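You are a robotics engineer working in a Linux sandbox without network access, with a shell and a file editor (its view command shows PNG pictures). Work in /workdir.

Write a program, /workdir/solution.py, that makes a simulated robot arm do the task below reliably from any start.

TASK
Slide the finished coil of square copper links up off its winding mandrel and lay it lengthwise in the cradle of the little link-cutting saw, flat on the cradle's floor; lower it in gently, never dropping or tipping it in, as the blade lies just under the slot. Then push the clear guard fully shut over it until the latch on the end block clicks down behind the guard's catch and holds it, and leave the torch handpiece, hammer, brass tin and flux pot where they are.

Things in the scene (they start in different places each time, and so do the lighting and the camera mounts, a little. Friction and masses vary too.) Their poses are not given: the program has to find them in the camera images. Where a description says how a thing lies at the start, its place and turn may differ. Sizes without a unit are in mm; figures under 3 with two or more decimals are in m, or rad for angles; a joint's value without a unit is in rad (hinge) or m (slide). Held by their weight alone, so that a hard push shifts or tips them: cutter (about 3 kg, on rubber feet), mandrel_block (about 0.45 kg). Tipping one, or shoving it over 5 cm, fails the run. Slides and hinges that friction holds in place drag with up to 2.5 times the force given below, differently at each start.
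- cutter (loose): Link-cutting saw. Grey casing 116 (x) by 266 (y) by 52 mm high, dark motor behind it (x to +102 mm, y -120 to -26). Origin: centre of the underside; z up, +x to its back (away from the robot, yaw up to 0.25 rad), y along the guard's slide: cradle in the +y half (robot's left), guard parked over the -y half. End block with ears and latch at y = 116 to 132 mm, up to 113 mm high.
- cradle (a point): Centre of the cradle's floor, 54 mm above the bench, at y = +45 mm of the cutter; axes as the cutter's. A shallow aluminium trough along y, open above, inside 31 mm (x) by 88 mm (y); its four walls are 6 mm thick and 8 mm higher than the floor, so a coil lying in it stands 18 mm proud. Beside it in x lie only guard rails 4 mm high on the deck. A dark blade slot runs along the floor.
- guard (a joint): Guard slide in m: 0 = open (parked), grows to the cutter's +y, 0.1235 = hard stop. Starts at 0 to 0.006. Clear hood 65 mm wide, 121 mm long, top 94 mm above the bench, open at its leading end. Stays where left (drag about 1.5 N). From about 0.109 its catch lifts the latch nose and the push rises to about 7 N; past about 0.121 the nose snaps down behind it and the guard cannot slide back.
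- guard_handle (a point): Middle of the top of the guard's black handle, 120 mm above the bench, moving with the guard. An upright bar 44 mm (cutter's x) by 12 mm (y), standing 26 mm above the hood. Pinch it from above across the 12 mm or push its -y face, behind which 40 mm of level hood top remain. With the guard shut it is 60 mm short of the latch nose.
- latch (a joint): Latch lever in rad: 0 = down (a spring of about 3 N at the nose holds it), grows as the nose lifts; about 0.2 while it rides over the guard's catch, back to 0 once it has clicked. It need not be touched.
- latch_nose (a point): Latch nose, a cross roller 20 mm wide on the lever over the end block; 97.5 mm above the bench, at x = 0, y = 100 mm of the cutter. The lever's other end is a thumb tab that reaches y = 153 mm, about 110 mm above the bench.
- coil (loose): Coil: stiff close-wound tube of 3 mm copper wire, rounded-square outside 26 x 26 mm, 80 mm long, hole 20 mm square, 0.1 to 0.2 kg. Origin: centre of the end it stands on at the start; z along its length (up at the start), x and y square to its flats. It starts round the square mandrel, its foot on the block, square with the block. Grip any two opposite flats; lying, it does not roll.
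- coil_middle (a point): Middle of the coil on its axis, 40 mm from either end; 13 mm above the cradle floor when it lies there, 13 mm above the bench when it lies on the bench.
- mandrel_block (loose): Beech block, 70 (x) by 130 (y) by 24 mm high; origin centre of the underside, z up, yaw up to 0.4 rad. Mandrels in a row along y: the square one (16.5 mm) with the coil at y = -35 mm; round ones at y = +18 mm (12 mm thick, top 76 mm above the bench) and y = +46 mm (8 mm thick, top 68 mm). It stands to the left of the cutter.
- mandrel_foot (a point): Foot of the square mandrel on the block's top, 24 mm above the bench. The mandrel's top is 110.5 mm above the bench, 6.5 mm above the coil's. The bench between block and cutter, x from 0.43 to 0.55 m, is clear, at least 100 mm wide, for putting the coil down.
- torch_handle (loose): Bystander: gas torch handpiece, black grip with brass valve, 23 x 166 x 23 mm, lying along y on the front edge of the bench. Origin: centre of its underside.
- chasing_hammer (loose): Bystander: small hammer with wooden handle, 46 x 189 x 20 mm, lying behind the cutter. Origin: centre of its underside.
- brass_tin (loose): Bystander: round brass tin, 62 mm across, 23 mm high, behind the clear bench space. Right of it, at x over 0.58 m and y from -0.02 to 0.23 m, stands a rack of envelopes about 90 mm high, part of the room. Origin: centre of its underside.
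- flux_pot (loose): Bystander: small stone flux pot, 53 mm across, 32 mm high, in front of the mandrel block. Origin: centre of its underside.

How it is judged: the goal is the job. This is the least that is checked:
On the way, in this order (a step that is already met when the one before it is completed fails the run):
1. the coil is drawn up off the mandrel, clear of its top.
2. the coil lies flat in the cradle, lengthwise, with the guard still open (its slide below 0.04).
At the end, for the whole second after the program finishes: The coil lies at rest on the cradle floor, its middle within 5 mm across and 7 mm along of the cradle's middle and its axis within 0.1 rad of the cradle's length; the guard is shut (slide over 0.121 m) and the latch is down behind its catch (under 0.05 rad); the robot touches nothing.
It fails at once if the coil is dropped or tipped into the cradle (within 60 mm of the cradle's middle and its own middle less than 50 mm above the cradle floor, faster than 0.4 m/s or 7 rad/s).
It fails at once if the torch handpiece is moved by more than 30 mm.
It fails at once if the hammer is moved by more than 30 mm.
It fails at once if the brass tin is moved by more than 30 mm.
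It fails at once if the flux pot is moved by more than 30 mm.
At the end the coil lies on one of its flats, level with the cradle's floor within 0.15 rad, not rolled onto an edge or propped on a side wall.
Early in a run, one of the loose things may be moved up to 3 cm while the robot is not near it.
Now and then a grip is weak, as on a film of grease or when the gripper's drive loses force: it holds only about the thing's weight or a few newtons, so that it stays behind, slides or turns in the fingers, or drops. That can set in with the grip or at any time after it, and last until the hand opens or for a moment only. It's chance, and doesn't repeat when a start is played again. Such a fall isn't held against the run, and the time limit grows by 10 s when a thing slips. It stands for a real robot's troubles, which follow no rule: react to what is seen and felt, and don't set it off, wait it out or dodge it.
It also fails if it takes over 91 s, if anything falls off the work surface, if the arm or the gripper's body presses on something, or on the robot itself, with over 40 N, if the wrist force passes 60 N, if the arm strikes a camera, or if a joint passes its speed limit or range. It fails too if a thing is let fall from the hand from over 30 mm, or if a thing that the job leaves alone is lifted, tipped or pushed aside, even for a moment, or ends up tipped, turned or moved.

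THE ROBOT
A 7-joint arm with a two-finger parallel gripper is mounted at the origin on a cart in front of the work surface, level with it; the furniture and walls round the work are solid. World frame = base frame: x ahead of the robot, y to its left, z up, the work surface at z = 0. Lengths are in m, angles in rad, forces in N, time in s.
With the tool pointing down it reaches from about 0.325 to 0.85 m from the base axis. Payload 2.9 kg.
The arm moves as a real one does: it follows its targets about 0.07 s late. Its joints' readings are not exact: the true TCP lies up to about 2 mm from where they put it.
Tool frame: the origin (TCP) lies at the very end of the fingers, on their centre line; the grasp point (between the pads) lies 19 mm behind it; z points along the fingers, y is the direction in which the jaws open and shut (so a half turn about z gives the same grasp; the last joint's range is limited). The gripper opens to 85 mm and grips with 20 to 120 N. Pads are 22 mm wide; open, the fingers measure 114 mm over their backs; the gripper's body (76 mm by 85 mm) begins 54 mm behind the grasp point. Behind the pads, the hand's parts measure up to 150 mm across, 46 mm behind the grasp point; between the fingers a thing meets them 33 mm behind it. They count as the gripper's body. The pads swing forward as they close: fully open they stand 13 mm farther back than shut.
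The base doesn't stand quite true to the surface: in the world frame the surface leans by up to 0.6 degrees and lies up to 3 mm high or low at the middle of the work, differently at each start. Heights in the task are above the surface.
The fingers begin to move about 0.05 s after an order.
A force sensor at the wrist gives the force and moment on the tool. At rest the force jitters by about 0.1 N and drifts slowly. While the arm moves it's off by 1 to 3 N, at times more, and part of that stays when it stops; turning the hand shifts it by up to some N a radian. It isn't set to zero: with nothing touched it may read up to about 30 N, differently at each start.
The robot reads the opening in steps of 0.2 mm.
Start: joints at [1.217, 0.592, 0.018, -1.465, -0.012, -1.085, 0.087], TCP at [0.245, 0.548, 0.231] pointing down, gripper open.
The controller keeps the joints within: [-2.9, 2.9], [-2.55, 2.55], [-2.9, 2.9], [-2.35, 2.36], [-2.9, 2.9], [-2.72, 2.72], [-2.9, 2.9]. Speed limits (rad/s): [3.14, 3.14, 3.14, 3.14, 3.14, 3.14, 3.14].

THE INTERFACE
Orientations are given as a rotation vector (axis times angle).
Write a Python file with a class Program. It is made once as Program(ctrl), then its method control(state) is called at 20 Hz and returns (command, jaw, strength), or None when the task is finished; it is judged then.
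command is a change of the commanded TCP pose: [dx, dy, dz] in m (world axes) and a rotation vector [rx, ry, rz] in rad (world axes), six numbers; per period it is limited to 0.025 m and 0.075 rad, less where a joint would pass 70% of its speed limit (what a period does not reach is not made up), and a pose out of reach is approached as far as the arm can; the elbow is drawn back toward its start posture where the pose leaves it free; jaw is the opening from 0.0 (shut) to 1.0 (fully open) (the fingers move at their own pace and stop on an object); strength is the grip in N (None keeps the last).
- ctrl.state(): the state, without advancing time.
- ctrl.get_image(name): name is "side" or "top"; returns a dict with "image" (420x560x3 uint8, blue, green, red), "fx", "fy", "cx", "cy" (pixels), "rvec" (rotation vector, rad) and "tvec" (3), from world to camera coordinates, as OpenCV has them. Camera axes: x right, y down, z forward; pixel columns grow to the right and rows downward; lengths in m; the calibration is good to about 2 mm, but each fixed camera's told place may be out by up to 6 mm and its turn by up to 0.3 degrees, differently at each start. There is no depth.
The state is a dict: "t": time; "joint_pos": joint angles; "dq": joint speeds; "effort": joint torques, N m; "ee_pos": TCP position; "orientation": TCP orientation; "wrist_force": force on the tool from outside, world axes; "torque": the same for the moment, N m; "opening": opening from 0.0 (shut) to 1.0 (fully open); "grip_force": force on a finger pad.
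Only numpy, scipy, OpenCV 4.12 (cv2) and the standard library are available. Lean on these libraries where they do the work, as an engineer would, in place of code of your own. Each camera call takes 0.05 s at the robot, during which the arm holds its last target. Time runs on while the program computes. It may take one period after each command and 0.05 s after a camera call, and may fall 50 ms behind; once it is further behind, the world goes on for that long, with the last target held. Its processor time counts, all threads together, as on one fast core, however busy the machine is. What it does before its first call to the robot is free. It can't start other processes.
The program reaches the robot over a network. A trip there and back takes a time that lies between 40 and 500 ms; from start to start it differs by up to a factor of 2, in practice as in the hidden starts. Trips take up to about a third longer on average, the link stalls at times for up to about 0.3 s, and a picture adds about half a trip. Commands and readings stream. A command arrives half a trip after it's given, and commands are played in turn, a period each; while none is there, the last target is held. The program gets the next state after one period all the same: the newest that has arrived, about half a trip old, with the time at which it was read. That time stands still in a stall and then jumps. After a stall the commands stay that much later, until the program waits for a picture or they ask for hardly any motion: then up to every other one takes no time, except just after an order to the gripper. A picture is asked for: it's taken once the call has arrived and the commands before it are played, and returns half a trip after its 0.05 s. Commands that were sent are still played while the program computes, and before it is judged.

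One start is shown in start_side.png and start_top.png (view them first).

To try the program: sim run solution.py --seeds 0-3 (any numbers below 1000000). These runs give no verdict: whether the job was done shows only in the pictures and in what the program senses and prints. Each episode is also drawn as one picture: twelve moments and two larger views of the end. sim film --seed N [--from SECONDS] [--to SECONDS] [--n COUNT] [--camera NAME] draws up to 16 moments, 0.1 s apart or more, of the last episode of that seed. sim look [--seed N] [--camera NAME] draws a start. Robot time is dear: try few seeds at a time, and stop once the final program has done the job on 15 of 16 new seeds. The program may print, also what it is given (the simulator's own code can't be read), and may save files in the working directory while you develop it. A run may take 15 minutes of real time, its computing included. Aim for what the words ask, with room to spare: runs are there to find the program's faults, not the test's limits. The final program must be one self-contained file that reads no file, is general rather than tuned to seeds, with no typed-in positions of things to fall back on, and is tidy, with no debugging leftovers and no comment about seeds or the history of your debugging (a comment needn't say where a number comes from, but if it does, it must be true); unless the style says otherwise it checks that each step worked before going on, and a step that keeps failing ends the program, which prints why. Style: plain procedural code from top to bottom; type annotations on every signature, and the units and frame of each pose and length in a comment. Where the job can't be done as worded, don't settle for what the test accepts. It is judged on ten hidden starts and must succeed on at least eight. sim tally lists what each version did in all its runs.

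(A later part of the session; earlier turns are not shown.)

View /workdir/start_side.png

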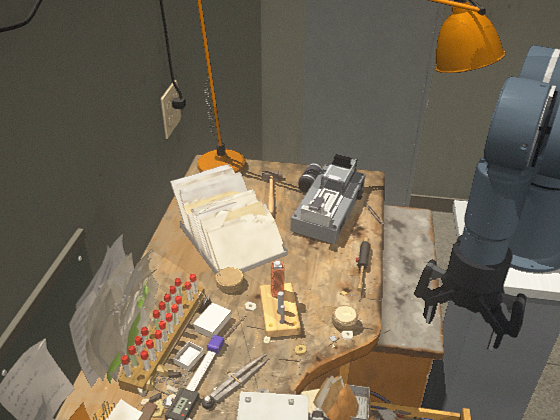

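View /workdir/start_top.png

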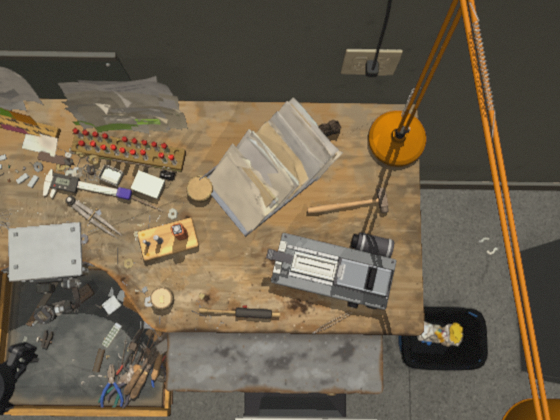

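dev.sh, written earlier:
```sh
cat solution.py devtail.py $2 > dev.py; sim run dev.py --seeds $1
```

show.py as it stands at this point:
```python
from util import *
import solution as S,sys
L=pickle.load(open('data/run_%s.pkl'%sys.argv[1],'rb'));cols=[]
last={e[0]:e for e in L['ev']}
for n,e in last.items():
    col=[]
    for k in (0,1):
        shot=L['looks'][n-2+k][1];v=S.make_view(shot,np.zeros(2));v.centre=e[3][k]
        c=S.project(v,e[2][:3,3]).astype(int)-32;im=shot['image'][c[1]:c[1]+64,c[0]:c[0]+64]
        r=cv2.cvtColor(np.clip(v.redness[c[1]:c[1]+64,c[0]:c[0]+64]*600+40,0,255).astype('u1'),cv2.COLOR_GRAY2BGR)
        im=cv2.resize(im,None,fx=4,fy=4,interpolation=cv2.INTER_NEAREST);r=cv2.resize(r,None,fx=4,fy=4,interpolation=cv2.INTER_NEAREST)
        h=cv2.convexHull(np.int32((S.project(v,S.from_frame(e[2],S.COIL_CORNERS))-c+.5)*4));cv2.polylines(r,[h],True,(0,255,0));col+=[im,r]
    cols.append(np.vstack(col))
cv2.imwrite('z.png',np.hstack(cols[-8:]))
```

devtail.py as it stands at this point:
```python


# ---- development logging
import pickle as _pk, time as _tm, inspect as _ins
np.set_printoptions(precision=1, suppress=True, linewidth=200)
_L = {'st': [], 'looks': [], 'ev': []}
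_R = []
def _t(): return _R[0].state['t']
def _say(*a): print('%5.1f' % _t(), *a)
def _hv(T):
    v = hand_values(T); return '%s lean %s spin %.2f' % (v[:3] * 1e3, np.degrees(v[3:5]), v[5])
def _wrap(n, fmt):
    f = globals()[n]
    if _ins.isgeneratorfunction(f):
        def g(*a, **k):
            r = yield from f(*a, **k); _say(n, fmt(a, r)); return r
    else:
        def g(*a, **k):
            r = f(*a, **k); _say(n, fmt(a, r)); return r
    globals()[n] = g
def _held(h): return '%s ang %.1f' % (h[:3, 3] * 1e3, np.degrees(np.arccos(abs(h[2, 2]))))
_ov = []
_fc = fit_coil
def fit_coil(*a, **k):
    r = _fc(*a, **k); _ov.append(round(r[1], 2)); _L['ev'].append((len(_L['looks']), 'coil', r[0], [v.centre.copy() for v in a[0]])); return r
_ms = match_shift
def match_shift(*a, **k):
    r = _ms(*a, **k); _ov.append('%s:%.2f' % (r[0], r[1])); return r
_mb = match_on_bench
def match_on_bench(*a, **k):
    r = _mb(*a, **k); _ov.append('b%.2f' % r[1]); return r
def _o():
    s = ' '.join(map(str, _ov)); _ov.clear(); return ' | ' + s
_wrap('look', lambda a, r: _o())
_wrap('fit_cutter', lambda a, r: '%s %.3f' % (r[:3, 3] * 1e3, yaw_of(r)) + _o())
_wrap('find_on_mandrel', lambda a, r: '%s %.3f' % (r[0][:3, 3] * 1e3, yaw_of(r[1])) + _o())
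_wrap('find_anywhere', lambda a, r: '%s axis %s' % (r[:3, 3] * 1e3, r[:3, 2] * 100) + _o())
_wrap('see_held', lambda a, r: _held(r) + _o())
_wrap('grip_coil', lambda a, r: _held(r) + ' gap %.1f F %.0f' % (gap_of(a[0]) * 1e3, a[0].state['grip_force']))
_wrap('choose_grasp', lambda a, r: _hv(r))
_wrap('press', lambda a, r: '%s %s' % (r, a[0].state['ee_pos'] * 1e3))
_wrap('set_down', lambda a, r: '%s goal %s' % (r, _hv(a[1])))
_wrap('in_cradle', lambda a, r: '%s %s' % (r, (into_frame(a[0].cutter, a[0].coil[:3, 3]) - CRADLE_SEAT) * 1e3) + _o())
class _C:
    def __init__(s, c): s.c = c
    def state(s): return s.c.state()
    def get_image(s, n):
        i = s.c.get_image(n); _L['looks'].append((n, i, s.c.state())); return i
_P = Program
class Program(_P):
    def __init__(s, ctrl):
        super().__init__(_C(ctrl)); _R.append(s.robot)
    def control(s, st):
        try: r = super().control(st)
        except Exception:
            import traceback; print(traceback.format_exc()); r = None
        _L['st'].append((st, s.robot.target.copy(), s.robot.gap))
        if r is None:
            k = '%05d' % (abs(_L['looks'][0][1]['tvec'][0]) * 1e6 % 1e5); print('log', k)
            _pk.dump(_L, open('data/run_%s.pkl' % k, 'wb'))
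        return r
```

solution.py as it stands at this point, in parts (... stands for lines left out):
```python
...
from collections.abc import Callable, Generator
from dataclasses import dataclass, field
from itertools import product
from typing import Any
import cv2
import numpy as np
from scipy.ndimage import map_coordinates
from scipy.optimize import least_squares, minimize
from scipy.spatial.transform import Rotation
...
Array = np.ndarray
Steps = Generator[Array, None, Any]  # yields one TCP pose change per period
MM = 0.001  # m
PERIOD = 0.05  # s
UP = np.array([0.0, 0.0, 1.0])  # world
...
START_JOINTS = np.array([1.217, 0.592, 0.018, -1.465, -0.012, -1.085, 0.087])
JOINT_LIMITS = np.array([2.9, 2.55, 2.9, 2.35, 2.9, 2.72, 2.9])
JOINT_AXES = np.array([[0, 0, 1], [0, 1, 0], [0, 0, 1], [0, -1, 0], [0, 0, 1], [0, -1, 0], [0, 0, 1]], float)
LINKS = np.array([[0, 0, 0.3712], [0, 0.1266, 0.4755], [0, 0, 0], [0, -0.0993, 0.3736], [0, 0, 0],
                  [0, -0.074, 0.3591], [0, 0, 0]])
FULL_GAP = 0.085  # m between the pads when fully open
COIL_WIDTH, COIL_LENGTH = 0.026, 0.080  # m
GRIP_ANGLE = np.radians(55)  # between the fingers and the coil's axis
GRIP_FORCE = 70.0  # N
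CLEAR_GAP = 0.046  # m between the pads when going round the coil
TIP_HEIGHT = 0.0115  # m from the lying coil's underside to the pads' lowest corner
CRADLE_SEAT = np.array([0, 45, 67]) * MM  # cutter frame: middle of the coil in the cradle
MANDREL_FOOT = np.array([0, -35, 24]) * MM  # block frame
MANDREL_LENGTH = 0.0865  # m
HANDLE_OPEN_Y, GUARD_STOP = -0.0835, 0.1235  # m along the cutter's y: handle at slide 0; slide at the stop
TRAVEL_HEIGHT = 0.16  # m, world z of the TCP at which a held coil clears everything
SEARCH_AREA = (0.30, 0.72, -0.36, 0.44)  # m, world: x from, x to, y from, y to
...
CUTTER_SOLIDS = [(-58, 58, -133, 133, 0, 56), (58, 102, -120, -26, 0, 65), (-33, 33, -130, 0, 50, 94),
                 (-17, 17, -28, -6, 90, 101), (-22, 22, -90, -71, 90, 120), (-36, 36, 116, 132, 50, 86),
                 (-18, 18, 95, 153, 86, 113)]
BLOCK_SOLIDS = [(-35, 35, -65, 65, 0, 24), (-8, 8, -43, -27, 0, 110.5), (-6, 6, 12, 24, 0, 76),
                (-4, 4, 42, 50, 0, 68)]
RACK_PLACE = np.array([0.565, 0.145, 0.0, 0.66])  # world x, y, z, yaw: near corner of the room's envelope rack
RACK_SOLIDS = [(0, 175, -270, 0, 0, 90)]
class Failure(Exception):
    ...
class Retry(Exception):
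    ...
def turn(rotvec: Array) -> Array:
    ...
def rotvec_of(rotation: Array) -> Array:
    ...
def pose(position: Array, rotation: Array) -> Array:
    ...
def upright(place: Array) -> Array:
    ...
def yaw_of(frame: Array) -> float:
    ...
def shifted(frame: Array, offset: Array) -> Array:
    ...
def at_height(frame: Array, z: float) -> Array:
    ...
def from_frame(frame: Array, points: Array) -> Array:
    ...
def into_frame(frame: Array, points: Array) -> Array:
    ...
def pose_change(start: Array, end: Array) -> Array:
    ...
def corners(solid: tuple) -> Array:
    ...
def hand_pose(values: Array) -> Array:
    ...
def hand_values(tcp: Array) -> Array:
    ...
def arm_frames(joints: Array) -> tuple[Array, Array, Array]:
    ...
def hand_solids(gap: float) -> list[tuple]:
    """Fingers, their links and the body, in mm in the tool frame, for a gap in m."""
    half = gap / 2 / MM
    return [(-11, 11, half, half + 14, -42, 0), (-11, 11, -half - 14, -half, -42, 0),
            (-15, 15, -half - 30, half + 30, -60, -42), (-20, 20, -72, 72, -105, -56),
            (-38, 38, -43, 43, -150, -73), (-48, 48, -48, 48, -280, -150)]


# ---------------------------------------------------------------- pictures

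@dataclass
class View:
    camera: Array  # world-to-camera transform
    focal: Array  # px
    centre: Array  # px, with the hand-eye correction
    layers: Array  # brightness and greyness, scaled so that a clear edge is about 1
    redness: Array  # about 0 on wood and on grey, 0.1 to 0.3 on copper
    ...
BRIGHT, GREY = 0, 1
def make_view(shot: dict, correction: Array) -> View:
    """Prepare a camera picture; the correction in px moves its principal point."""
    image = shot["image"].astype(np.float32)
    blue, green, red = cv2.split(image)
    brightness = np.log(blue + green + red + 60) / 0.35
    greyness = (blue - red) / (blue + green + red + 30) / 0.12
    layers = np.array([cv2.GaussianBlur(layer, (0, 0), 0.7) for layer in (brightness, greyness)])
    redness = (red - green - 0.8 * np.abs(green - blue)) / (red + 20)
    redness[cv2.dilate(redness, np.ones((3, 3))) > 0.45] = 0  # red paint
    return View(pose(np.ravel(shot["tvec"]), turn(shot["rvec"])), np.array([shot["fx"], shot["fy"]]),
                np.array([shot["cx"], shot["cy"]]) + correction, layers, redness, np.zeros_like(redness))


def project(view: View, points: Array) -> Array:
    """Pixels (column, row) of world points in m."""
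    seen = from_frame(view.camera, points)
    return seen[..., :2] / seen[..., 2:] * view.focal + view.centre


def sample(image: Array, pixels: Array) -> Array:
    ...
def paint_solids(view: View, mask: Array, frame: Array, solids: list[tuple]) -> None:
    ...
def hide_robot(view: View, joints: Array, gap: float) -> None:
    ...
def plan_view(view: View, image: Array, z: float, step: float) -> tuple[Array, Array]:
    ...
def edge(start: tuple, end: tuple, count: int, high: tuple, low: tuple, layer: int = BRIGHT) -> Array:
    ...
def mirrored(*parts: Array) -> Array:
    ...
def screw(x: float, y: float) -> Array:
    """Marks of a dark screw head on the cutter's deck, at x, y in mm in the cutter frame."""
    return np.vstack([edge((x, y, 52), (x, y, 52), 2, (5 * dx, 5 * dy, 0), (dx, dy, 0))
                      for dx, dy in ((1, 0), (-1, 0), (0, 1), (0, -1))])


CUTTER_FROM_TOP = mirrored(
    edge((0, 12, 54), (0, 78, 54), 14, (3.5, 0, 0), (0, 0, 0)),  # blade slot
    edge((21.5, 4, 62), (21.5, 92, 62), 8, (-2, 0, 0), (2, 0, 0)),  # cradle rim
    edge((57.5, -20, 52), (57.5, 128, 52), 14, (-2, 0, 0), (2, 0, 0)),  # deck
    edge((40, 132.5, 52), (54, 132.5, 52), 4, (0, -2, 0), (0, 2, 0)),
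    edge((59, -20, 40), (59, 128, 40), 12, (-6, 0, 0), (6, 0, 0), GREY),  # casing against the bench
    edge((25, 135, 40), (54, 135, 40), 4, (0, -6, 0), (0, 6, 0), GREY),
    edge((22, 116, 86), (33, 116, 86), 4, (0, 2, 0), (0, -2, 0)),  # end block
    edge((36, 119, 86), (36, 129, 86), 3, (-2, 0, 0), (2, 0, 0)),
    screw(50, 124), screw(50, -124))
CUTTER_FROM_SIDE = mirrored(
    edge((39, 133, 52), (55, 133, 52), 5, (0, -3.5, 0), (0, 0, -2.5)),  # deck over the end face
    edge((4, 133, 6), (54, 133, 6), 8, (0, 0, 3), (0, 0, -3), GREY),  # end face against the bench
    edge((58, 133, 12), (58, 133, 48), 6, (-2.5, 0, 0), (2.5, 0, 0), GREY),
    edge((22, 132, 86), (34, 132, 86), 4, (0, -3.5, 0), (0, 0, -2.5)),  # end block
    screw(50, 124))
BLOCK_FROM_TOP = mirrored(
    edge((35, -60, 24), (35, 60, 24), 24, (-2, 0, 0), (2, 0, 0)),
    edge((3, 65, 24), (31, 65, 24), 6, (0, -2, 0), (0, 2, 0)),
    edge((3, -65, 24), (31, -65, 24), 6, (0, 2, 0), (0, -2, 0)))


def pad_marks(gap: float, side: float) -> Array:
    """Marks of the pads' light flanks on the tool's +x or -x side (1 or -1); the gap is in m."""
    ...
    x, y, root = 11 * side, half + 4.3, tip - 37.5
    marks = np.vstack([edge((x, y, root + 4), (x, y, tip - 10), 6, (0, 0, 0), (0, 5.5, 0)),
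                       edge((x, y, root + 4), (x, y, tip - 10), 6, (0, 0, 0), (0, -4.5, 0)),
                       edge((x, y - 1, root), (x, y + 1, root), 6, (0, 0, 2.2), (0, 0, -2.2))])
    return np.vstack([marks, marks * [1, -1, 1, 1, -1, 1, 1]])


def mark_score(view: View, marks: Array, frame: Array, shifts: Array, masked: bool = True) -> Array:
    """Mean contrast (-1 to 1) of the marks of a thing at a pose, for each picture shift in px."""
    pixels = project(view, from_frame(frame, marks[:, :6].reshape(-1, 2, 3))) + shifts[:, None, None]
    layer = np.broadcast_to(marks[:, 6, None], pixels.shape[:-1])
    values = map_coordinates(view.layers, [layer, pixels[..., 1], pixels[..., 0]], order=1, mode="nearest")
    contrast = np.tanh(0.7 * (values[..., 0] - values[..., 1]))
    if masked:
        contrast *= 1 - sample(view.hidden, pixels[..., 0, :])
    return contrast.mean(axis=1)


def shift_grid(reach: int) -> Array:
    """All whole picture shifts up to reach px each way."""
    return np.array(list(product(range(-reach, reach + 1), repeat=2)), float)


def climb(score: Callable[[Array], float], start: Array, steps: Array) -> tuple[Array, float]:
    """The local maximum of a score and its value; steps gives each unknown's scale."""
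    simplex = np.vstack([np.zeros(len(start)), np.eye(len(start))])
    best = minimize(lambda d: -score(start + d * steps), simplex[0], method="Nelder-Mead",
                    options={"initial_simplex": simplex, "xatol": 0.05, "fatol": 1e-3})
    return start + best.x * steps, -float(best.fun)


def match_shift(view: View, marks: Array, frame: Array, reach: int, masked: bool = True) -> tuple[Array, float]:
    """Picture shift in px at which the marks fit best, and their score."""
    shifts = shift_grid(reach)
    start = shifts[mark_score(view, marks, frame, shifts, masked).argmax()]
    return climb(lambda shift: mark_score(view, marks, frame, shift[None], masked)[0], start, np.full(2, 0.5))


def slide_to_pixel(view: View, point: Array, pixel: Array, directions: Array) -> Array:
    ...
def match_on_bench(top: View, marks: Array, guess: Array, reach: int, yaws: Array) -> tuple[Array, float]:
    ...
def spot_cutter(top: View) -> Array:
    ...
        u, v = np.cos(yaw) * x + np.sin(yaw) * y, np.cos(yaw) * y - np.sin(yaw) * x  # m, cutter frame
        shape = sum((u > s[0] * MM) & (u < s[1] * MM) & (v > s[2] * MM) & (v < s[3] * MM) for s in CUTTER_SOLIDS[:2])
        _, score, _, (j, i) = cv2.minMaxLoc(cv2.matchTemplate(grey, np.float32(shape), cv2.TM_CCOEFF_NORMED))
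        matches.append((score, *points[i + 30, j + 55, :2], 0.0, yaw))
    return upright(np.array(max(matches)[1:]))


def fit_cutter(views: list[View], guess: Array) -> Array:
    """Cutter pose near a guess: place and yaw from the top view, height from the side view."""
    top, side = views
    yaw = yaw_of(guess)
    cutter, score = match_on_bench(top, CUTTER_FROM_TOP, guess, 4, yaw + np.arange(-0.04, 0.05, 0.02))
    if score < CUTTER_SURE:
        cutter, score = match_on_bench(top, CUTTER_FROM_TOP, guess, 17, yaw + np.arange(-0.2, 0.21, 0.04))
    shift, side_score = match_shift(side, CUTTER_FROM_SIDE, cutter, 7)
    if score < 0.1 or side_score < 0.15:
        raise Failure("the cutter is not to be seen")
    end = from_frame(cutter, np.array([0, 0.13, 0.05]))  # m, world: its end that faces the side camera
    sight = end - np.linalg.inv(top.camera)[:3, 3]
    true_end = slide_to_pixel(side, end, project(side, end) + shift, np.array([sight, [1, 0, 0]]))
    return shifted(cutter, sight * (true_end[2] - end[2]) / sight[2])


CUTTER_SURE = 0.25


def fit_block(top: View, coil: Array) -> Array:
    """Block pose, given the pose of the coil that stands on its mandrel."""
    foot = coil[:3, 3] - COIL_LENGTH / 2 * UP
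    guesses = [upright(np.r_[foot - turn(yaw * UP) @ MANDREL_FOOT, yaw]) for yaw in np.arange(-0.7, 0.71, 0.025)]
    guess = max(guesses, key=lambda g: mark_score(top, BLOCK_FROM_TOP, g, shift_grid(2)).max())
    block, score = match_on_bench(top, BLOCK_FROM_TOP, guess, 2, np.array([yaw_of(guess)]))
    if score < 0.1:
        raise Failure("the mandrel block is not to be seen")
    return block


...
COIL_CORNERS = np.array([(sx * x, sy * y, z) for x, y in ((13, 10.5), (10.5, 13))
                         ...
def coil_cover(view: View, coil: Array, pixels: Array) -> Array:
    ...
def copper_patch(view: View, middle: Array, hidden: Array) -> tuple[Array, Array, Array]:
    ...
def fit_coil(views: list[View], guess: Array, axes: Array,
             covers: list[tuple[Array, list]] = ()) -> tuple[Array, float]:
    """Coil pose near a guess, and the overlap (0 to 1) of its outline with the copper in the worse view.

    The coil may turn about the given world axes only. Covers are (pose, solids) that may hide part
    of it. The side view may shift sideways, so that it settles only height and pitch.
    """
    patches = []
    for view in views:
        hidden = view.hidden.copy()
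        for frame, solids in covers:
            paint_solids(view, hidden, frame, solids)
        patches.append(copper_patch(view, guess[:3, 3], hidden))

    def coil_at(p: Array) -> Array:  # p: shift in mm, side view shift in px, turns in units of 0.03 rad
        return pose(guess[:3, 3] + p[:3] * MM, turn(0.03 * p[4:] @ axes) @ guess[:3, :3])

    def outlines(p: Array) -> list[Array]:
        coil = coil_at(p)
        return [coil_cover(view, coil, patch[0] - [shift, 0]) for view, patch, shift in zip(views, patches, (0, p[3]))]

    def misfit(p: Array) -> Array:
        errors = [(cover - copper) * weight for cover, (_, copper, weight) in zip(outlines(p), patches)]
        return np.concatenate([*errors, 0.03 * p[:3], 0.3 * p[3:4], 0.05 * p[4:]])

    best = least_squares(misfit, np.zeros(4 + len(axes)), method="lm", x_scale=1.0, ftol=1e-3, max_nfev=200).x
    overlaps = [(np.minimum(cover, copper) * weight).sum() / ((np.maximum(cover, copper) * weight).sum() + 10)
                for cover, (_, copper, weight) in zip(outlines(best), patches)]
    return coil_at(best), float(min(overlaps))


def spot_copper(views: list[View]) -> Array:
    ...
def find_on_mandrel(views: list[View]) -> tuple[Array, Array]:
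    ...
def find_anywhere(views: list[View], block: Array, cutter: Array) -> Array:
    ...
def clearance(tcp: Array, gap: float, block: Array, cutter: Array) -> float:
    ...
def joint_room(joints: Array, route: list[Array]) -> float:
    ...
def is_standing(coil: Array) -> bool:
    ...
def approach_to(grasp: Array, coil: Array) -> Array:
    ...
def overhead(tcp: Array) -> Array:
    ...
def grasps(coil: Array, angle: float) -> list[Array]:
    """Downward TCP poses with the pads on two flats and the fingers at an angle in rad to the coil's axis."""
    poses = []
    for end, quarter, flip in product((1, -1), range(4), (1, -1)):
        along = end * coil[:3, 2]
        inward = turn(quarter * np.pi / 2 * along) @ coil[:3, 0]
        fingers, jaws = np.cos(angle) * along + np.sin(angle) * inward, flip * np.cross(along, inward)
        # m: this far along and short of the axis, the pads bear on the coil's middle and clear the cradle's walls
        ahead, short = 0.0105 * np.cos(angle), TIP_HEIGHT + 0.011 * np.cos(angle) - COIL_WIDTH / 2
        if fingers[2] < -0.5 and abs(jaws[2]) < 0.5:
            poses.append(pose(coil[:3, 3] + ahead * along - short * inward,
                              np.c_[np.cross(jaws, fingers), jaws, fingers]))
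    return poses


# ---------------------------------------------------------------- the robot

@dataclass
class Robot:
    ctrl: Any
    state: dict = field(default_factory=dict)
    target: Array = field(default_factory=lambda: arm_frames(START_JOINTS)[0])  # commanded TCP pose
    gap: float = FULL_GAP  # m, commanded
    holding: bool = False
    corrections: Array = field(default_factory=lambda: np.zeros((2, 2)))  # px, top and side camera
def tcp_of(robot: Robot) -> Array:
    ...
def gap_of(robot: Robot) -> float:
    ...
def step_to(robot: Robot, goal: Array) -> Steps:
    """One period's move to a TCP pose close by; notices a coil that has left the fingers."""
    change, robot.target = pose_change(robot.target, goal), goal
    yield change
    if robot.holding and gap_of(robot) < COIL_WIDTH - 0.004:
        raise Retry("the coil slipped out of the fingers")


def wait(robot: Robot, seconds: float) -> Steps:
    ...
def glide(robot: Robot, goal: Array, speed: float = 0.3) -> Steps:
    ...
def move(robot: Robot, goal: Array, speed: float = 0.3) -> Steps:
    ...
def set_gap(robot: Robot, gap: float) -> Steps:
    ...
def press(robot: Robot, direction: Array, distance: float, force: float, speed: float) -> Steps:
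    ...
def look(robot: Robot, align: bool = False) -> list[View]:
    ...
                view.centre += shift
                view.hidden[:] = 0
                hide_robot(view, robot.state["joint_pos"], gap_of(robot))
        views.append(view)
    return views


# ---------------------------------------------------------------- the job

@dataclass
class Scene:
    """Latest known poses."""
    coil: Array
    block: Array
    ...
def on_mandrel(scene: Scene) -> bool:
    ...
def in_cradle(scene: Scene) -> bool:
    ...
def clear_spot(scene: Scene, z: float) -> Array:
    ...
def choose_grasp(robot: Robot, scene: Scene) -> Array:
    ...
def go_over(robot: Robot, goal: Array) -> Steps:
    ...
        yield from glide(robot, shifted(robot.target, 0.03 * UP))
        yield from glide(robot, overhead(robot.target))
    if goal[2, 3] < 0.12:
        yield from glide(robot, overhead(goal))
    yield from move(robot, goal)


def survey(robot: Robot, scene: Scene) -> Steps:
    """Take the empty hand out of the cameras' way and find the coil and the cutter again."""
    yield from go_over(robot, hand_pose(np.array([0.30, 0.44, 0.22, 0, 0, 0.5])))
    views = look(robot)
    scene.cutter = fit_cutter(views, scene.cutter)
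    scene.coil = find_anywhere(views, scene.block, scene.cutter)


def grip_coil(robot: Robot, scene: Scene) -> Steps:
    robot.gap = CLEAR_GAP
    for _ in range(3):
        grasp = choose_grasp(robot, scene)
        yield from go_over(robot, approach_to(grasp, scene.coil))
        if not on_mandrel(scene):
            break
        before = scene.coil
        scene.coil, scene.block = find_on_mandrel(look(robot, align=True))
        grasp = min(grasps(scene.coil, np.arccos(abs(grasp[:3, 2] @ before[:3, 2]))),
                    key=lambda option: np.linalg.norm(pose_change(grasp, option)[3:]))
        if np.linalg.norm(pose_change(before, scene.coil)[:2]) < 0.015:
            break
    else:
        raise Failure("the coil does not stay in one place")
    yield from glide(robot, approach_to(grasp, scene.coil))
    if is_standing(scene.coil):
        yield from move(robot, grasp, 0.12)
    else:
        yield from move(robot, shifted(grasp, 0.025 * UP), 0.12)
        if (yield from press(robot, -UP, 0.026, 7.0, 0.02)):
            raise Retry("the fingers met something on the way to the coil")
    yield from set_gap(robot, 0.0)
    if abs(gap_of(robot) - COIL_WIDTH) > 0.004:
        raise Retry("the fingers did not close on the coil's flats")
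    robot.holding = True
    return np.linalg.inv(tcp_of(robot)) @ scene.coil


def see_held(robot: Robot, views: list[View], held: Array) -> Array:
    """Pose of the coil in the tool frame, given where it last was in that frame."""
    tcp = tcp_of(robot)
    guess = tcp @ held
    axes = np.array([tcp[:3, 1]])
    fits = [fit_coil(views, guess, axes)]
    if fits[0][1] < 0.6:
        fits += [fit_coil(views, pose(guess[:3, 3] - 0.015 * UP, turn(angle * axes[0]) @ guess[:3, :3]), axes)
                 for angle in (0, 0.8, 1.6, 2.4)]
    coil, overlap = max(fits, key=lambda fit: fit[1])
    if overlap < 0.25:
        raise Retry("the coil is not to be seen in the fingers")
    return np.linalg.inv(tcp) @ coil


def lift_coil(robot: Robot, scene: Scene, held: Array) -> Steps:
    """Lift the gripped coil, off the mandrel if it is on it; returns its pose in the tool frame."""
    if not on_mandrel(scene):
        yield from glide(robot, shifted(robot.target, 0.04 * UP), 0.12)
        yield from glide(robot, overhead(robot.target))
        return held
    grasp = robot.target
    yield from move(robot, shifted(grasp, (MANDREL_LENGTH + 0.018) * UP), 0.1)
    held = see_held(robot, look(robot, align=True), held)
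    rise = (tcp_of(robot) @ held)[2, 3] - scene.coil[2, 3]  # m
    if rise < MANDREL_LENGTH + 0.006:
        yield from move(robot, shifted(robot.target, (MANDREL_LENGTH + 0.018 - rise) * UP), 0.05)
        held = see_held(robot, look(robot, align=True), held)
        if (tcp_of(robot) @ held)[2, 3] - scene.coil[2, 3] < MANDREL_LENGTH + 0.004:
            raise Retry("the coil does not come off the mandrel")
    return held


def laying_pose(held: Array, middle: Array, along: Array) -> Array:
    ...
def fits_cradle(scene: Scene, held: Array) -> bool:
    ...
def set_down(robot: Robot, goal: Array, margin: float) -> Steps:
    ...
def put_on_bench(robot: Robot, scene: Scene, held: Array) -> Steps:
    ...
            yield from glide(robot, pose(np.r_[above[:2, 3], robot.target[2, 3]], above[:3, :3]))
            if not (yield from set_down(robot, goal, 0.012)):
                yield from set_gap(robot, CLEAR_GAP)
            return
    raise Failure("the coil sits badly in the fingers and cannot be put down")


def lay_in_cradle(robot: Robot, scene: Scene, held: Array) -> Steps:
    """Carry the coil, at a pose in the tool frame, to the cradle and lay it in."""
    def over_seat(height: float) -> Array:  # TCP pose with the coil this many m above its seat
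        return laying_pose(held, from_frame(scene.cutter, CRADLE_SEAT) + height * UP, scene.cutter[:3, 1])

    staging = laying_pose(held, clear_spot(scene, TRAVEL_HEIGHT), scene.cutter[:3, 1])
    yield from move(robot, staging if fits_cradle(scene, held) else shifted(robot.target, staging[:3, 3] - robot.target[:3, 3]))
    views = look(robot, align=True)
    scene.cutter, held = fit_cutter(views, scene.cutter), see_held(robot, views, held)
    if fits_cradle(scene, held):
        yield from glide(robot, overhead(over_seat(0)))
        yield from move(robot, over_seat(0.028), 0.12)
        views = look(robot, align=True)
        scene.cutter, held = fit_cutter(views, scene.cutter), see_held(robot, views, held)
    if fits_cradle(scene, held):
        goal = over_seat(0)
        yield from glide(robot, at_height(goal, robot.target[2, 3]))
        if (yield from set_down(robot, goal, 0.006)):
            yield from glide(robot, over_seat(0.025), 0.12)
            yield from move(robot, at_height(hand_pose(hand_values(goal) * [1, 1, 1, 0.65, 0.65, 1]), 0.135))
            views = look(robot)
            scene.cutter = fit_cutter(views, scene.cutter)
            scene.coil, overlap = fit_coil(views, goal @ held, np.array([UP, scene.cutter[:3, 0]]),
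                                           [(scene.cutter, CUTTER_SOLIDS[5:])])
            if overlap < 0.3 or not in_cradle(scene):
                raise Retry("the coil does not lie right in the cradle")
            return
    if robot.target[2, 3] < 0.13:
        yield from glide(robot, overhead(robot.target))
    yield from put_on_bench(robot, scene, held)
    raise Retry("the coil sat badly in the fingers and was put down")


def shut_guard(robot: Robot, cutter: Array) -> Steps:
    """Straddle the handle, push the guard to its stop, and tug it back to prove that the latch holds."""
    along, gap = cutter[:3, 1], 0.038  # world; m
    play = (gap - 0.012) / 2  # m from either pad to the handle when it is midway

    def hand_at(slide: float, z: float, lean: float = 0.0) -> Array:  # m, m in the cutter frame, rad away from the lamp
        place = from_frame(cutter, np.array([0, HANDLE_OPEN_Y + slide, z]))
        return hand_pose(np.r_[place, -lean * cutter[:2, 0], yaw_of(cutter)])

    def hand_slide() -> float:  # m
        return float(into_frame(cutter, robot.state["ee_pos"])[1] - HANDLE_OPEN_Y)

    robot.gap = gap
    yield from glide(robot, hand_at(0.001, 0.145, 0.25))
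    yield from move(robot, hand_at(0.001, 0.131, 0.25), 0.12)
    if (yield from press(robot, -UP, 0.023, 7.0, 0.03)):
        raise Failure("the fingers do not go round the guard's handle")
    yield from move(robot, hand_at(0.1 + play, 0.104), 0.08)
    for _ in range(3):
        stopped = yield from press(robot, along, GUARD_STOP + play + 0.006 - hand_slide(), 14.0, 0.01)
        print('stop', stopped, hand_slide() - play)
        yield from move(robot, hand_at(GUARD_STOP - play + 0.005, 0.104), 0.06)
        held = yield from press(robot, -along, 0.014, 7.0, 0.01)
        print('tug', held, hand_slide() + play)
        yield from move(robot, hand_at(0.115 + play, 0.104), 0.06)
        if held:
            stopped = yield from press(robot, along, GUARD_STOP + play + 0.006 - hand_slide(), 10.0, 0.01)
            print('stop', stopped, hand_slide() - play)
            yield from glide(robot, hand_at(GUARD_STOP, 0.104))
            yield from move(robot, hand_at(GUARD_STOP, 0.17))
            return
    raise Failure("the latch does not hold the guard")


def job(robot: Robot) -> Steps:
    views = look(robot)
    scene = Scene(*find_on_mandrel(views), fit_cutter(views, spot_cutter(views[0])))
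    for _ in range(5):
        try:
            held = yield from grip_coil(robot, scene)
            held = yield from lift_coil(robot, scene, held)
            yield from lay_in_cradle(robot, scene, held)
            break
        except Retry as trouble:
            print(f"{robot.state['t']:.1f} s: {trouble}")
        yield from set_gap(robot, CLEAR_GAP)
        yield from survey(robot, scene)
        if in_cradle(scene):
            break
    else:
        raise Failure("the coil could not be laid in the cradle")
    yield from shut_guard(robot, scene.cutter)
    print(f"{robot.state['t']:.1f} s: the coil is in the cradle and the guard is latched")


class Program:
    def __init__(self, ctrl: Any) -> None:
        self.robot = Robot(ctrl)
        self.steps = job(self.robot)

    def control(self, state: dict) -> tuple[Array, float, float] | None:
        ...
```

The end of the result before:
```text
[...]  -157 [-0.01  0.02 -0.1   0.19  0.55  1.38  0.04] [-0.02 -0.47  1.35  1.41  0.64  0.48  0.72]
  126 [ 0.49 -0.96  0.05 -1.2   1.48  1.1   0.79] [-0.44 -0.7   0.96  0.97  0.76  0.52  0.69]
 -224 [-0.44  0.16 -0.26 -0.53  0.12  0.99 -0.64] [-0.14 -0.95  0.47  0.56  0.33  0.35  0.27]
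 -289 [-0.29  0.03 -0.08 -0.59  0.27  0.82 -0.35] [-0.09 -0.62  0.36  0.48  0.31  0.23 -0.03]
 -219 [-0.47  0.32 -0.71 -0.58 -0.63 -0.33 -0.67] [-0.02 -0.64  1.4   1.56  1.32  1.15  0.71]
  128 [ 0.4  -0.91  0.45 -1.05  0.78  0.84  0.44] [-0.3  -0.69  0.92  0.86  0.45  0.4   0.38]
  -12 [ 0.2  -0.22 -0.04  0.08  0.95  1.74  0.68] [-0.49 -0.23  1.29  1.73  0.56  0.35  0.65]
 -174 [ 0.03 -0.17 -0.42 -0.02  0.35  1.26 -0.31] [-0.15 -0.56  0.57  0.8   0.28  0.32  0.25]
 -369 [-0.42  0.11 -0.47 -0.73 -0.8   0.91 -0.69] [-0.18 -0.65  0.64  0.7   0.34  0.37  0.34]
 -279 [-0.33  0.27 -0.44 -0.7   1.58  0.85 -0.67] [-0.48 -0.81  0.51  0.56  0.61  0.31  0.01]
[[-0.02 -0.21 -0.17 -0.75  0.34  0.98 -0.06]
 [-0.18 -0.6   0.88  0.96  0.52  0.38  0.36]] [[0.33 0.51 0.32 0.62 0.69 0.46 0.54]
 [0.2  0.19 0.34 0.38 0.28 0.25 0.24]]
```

```bash
cd /workdir; cat > ed.py <<'E'
s=open('solution.py').read()
def rep(a,b):
    global s
    assert s.count(a)==1,(a,s.count(a));s=s.replace(a,b)
def between(a,b,new):
    global s
    i=s.index(a);j=s.index(b,i);s=s[:i]+new+s[j:]
def save(): open('solution.py','w').write(s)
E
python3 - <<'E'
from ed import *
rep("    centre: Array  # px, with the hand-eye correction\n","    centre: Array  # px\n    correction: Array  # px, hand-eye correction shared by all views of this camera\n")
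rep('''np.array([shot["cx"], shot["cy"]]) + correction, layers''','''np.array([shot["cx"], shot["cy"]]), correction, layers''')
rep("* view.focal + view.centre\n","* view.focal + view.centre + view.correction\n")
between("CUTTER_FROM_SIDE =","BLOCK_FROM_TOP","""CUTTER_FROM_SIDE = mirrored(
    edge((39, 133, 50), (55, 133, 50), 5, (0, -3.5, 0), (0, 0, -2.5)),  # deck over the end face
    edge((4, 133, 7.5), (54, 133, 7.5), 8, (0, 0, 3), (0, 0, -3), GREY),  # end face against the bench
    edge((57.5, 20, 52), (57.5, 128, 52), 10, (-2, 0, 0), (2, 0, 0)),  # deck's long edge
    edge((32.5, 10, 56), (32.5, 90, 56), 6, (-2, 0, 0), (2, 0, 0)),  # rail
    edge((22, 132, 85), (34, 132, 85), 4, (0, -3.5, 0), (0, 0, -2.5)),  # end block
    screw(50, 124), screw(50, 124))
""")
between("def fit_cutter","def fit_block",'''def fit_cutter(top: View, guess: Array) -> Array:
    """Cutter pose within about 0.035 m of a guess, at the guess's height."""
    yaw = yaw_of(guess)
    cutter, score = match_on_bench(top, CUTTER_FROM_TOP, guess, 4, yaw + np.arange(-0.04, 0.05, 0.02))
    if score < 0.3:
        cutter, score = match_on_bench(top, CUTTER_FROM_TOP, guess, 17, yaw + np.arange(-0.2, 0.21, 0.04))
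    if score < 0.15:
        raise Failure("the cutter is not to be seen from above")
    return cutter


def cutter_offset(top: View, side: View, cutter: Array) -> tuple[Array, Array]:
    """Shifts in m, world, that make a cutter pose agree with the side view: in height, and across.

    The first runs along the top camera's line of sight, so it keeps the fit to the top view.
    """
    shift, score = match_shift(side, CUTTER_FROM_SIDE, cutter, 7)
    if score < 0.12:
        raise Failure("the cutter is not to be seen from the side")
    end = from_frame(cutter, np.array([0, 0.12, 0.05]))  # m, world: its end that faces the side camera
    sight = end - np.linalg.inv(top.camera)[:3, 3]
    offset = slide_to_pixel(side, end, project(side, end) + shift, np.array([sight, cutter[:3, 0]])) - end
    height = sight * offset[2] / sight[2]
    return height, offset - height


''')
rep("""        return [coil_cover(view, coil, patch[0] - [shift, 0]) for view, patch, shift in zip(views, patches, (0, p[3]))]""",
"""        return [coil_cover(view, coil, patch[0] - [p[3] * (view is views[-1]), 0])
                for view, patch in zip(views, patches)]""")
rep("The side view may shift sideways, so that it settles only height and pitch.","The last view is the side one; it may shift sideways, so it settles only height and pitch.")
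rep("COIL_WIDTH - 0.004:\n        raise Retry(\"the coil slipped","COIL_WIDTH - 0.006:\n        raise Retry(\"the coil slipped")
between("def look(","# ---------------------------------------------------------------- the job",'''def look(robot: Robot, name: str, align: bool = False) -> View:
    """A camera's view. With align, correct the camera so that it sees the pads where the arm has them."""
    view = make_view(robot.ctrl.get_image(name), robot.corrections[name])
    robot.state = robot.ctrl.state()
    tcp = tcp_of(robot)
    sight = into_frame(tcp, np.linalg.inv(view.camera)[:3, 3])  # m, tool frame: the camera's place
    if align and abs(sight[0]) > 0.15 * np.linalg.norm(sight):
        shift, score = match_shift(view, pad_marks(gap_of(robot), np.sign(sight[0])), tcp, 7)
        if score > 0.3:
            robot.corrections[name] += shift
    hide_robot(view, robot.state["joint_pos"], gap_of(robot))
    return view


def look_both(robot: Robot, align: bool = False) -> list[View]:
    return [look(robot, "top", align), look(robot, "side", align)]


''')
rep("corrections: Array = field(default_factory=lambda: np.zeros((2, 2)))  # px, top and side camera","""corrections: dict = field(default_factory=lambda: {"top": np.zeros(2), "side": np.zeros(2)})  # px""")
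rep(", shifts: Array, masked: bool = True)",", shifts: Array)")
rep("""    if masked:
        contrast *= 1 - sample(view.hidden, pixels[..., 0, :])
    return contrast.mean(axis=1)""","""    return (contrast * (1 - sample(view.hidden, pixels[..., 0, :]))).mean(axis=1)""")
rep("reach: int, masked: bool = True)","reach: int)");rep("shifts, masked)","shifts)");rep("shift[None], masked)","shift[None])")
between("def survey","def grip_coil",'''def survey(robot: Robot, scene: Scene) -> Steps:
    """Take the empty hand out of the cameras' way and find the coil and the cutter again."""
    yield from go_over(robot, hand_pose(np.array([0.31, 0.33, 0.22, 0, 0, hand_values(robot.target)[5] / 2])))
    top, side = look_both(robot)
    cutter = fit_cutter(top, scene.cutter)
    scene.cutter = shifted(cutter, cutter_offset(top, side, cutter)[0])
    scene.coil = find_anywhere([top, side], scene.block, scene.cutter)


''')
import ed
ed.s=ed.s.replace("look(robot, align=True)","look_both(robot, align=True)")
rep("if abs(gap_of(robot) - COIL_WIDTH) > 0.004:","if not -0.005 < gap_of(robot) - COIL_WIDTH < 0.002:")
rep("    return np.linalg.inv(tcp_of(robot)) @ scene.coil\n","    return centred(np.linalg.inv(tcp_of(robot)) @ scene.coil)\n")
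rep("def grip_coil(robot: Robot, scene: Scene) -> Steps:\n",'''def centred(held: Array) -> Array:
    """The coil's pose in the tool frame, put midway between the pads and square to them."""
    return pose(held[:3, 3] * [1, 0, 1], turn([0, np.arctan2(held[0, 2], held[2, 2]), 0]))


def grip_coil(robot: Robot, scene: Scene) -> Steps:
    """Close the fingers on the coil; returns its pose in the tool frame."""
''')
between("    fits = [fit_coil(views, guess, axes)]","def lift_coil",'''    unturned = fit_coil(views, guess, axes[:0])
    fits = [fit_coil(views, unturned[0], axes)]
    if fits[0][1] < 0.6:
        fits += [fit_coil(views, pose(guess[:3, 3] - 0.015 * UP, turn(angle * axes[0]) @ guess[:3, :3]), axes)
                 for angle in (0, 0.8, 1.6, 2.4)]
    coil, overlap = max(fits, key=lambda fit: fit[1])
    if overlap < 0.25:
        raise Retry("the coil is not to be seen in the fingers")
    turned = np.linalg.norm(np.cross(coil[:3, 2], guess[:3, 2])) > 0.06  # rad: more than the fit's scatter
    return centred(np.linalg.inv(tcp) @ (coil if turned or unturned[1] < overlap - 0.1 else unturned[0]))


''')
rep("0.018) * UP), 0.1)","0.018) * UP), 0.045)")
between("def lay_in_cradle","def shut_guard",'''def lay_in_cradle(robot: Robot, scene: Scene, held: Array) -> Steps:
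    """Carry the coil, at a pose in the tool frame, to the cradle and lay it in; if it is badly held, put it down.

    At the cradle the elbow hides everything from the top camera. So that camera measures the cutter
    and the held coil beforehand, and the side camera makes the last correction.
    """
    def over_seat(height: float) -> Array:  # TCP pose with the coil this many m above its seat
        return laying_pose(held, from_frame(scene.cutter, CRADLE_SEAT) + height * UP, scene.cutter[:3, 1])

    spot = clear_spot(scene, TRAVEL_HEIGHT)
    if fits_cradle(scene, held):
        spin = (hand_values(robot.target)[5] + hand_values(over_seat(0))[5]) / 2
        yield from move(robot, hand_pose(np.r_[spot + [0, 0.03, 0], -0.3, -0.25, spin]))
        cutter_view = look(robot, "top")
        for _ in range(2):
            yield from move(robot, pose(spot, over_seat(0)[:3, :3]))
            held = see_held(robot, look_both(robot, align=True), held)
            scene.cutter = fit_cutter(cutter_view, at_height(scene.cutter, scene.block[2, 3]))
            if not fits_cradle(scene, held):
                break
            yield from glide(robot, overhead(over_seat(0)))
            yield from move(robot, over_seat(0.03), 0.12)
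            side = look(robot, "side", align=True)
            height, across = cutter_offset(cutter_view, side, scene.cutter)
            slip = np.linalg.norm((see_held(robot, [side], held) - held)[:3, 2:] * [COIL_LENGTH / 2, 1])  # m
            print('hover', height * 1e3, across * 1e3, slip)
            if slip < 0.004 and np.linalg.norm(across) < 0.005 and abs(height[2]) < 0.009:
                scene.cutter = shifted(scene.cutter, height + across)
                if (yield from set_down(robot, over_seat(0), 0.006)):
                    return
                yield from glide(robot, over_seat(0.03), 0.12)
            yield from glide(robot, overhead(robot.target))
    yield from put_on_bench(robot, scene, held)


''')
between("def job(","class Program",'''def job(robot: Robot) -> Steps:
    views = look_both(robot)
    scene = Scene(*find_on_mandrel(views), fit_cutter(views[0], spot_cutter(views[0])))
    for _ in range(6):
        try:
            held = yield from grip_coil(robot, scene)
            held = yield from lift_coil(robot, scene, held)
            yield from lay_in_cradle(robot, scene, held)
        except Retry as trouble:
            print(f"{robot.state['t']:.1f} s: {trouble}")
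            yield from set_gap(robot, CLEAR_GAP)
        yield from survey(robot, scene)
        if in_cradle(scene):
            break
    else:
        raise Failure("the coil could not be laid in the cradle")
    yield from shut_guard(robot, scene.cutter)
    print(f"{robot.state['t']:.1f} s: the coil is in the cradle and the guard is latched")


''')
save()
E
sed -i 's/\[v.centre.copy() for v in a\[0\]\]/[v.centre+v.correction for v in a[0]]/' devtail.py
python3 - <<'E'
s=open('/workdir/show.py').read()
s=s.replace("for k in (0,1):\n        shot=L['looks'][n-2+k][1]","for k in (0,-1):\n        shot=L['looks'][n-1 if k else n-len(e[3])][1]")
open('/workdir/show.py','w').write(s)
E
bash dev.sh 0
```

```text
seed 0: stopped at 91.01 s: out of time (91.01 s, 1.65 s of it while the program computed)
  peaks (forces smoothed over 0.04 s; joint_speed as a share of its limit): {'wrist_N': 16.26, 'joint_speed': 0.69}
  printed:
      0.2 look  | 
      0.4 look  | 
      0.4 find_on_mandrel [580.8 254.2  57.7] -0.145 | 0.52 b0.41 0.65 b0.42 0.65 b0.42
      0.4 fit_cutter [ 465.4 -138.     0. ] 0.186 | b0.43
      0.4 choose_grasp [576.  254.9  51.7] lean [ -7.9 -54.4] spin -0.14
      4.4 look  | [-0.2 -1.7]:0.69
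      4.6 look  | [0.6 2.7]:0.47
      4.6 find_on_mandrel [575.3 252.4  65.7] -0.158 | 0.54 b0.33 0.71 b0.33 0.71 b0.33
      7.0 grip_coil [ 7.2 -0.  -0. ] ang 55.2 gap 23.9 F 73
     10.8 look  | [ 0.1 -0. ]:0.69
     11.0 look  | [ 0.3 -0.1]:0.45
     11.0 see_held [6.7 0.  1.5] ang 55.2 | 0.76 0.76
     15.7 look  | 
     17.6 look  | [ 1.8 -0.5]:0.66
     17.8 look  | [-0.9  0.7]:0.91
     17.8 see_held [ 4.9 -0.  -2.3] ang 60.1 | 0.77 0.78
     17.8 fit_cutter [ 463.1 -150.9    1.7] 0.187 | b0.42
     22.7 press True [485.1 116.7  22.4]
     23.3 set_down True goal [485.  116.5  15.2] lean [29.9 -0. ] spin -1.57
     26.9 look  | 
     27.3 look  | 
     27.3 fit_cutter [ 463.1 -151.     1.7] 0.187 | b0.42
     27.3 find_anywhere [483.8 111.6  18.6] axis [ -0.3 100.    0. ] | [-0.1 -0.2]:0.31 0.31 0.32 0.19 0.72 0.72 0.72 0.74
     27.3 in_cradle False [ 69.3 209.1 -51. ] | 
     27.3 choose_grasp [483.9 105.6  23.4] lean [-35.   -0.1] spin 1.57
     34.9 press False [483.8 105.7  23.1]
     35.7 grip_coil [ 7.5 -0.  -0.1] ang 54.9 gap 23.7 F 70
     41.0 look  | 
     44.7 look  | [-0.3 -0. ]:0.66
     44.9 look  | [0.4 0.6]:0.90
     44.9 see_held [ 4.6 -0.   2.1] ang 54.9 | 0.74 0.75
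     44.9 fit_cutter [ 463.  -151.7    1.7] 0.187 | b0.42
     47.6 look  | [ 0.3 -0. ]:0.85
     47.6 see_held [51.7  0.  -6.7] ang 65.8 | [-0.8 -0.6]:0.35 0.66 0.7
    hover [-0.1  0.2  2.1] [2.2 0.4 0. ] 0.04847485891685827
     50.0 look  | [ 0.3 -0.1]:0.66
     50.2 look  | [-0.3 -0.1]:0.91
     50.2 see_held [ 4.8 -0.   3.2] ang 54.9 | 0.75 0.75
     50.2 fit_cutter [ 462.9 -151.     1.7] 0.187 | b0.42
     53.1 look  | [ 0.  -0.3]:0.85
     53.1 see_held [49.1  0.  -5.1] ang 65.5 | [-0.5 -0.4]:0.35 0.62 0.65
    hover [-0.1  0.1  1.4] [1.4 0.3 0. ] 0.04561943748121702
     60.0 press True [482.9 112.6  23.6]
     60.6 set_down True goal [483.5 112.6  20.1] lean [24.8 24.8] spin -0.79
     64.4 look  | 
     64.7 look  | 
     64.7 fit_cutter [ 462.9 -150.9    1.7] 0.187 | b0.42
     64.7 find_anywhere [483.7 113.1  19.3] axis [-68.6  72.8   0. ] | [-0.5 -0.4]:0.31 0.34 0.34 0.78 0.78 0.78 0.78 0.79
     64.7 in_cradle False [ 69.7 210.3 -50.9] | 
     64.7 choose_grasp [487.9 108.7  24.1] lean [-25.5 -24. ] spin -0.82
     71.7 press False [488.  108.8  23.9]
     72.5 grip_coil [-6.8  0.  -0.5] ang 55.1 gap 23.5 F 70
     76.8 look  | 
     81.6 look  | [-0.5  0.1]:0.65
     81.8 look  | [-0.   0.4]:0.90
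     81.8 see_held [-5.7  0.   4. ] ang 55.1 | 0.75 0.75
     81.8 fit_cutter [ 463.2 -152.1    1.7] 0.187 | b0.42
     84.8 look  | [-0.  -0.4]:0.78
     84.8 see_held [-56.2  -0.   -2.5] ang 65.5 | [-0.5 -0.2]:0.35 0.64 0.67
    hover [-0.   0.1  0.6] [1.2 0.2 0. ] 0.05139996393834568
     87.2 look  | [0.6 0. ]:0.65
     87.4 look  | [0.  0.2]:0.90
     87.4 see_held [-5.3  0.   4.3] ang 55.1 | 0.76 0.77
     87.4 fit_cutter [ 463.3 -150.9    1.7] 0.187 | b0.42
     90.2 look  | [-0.  -0.3]:0.81
     90.2 see_held [-58.4  -0.   -4.3] ang 65.2 | [-0.4 -0.3]:0.35 0.64 0.68
    hover [-0.1  0.1  1.1] [1.1 0.2 0. ] 0.05422933623898674
seed 0 drawn, picture: /workdir/pics/film_17_0.png
1 run
```

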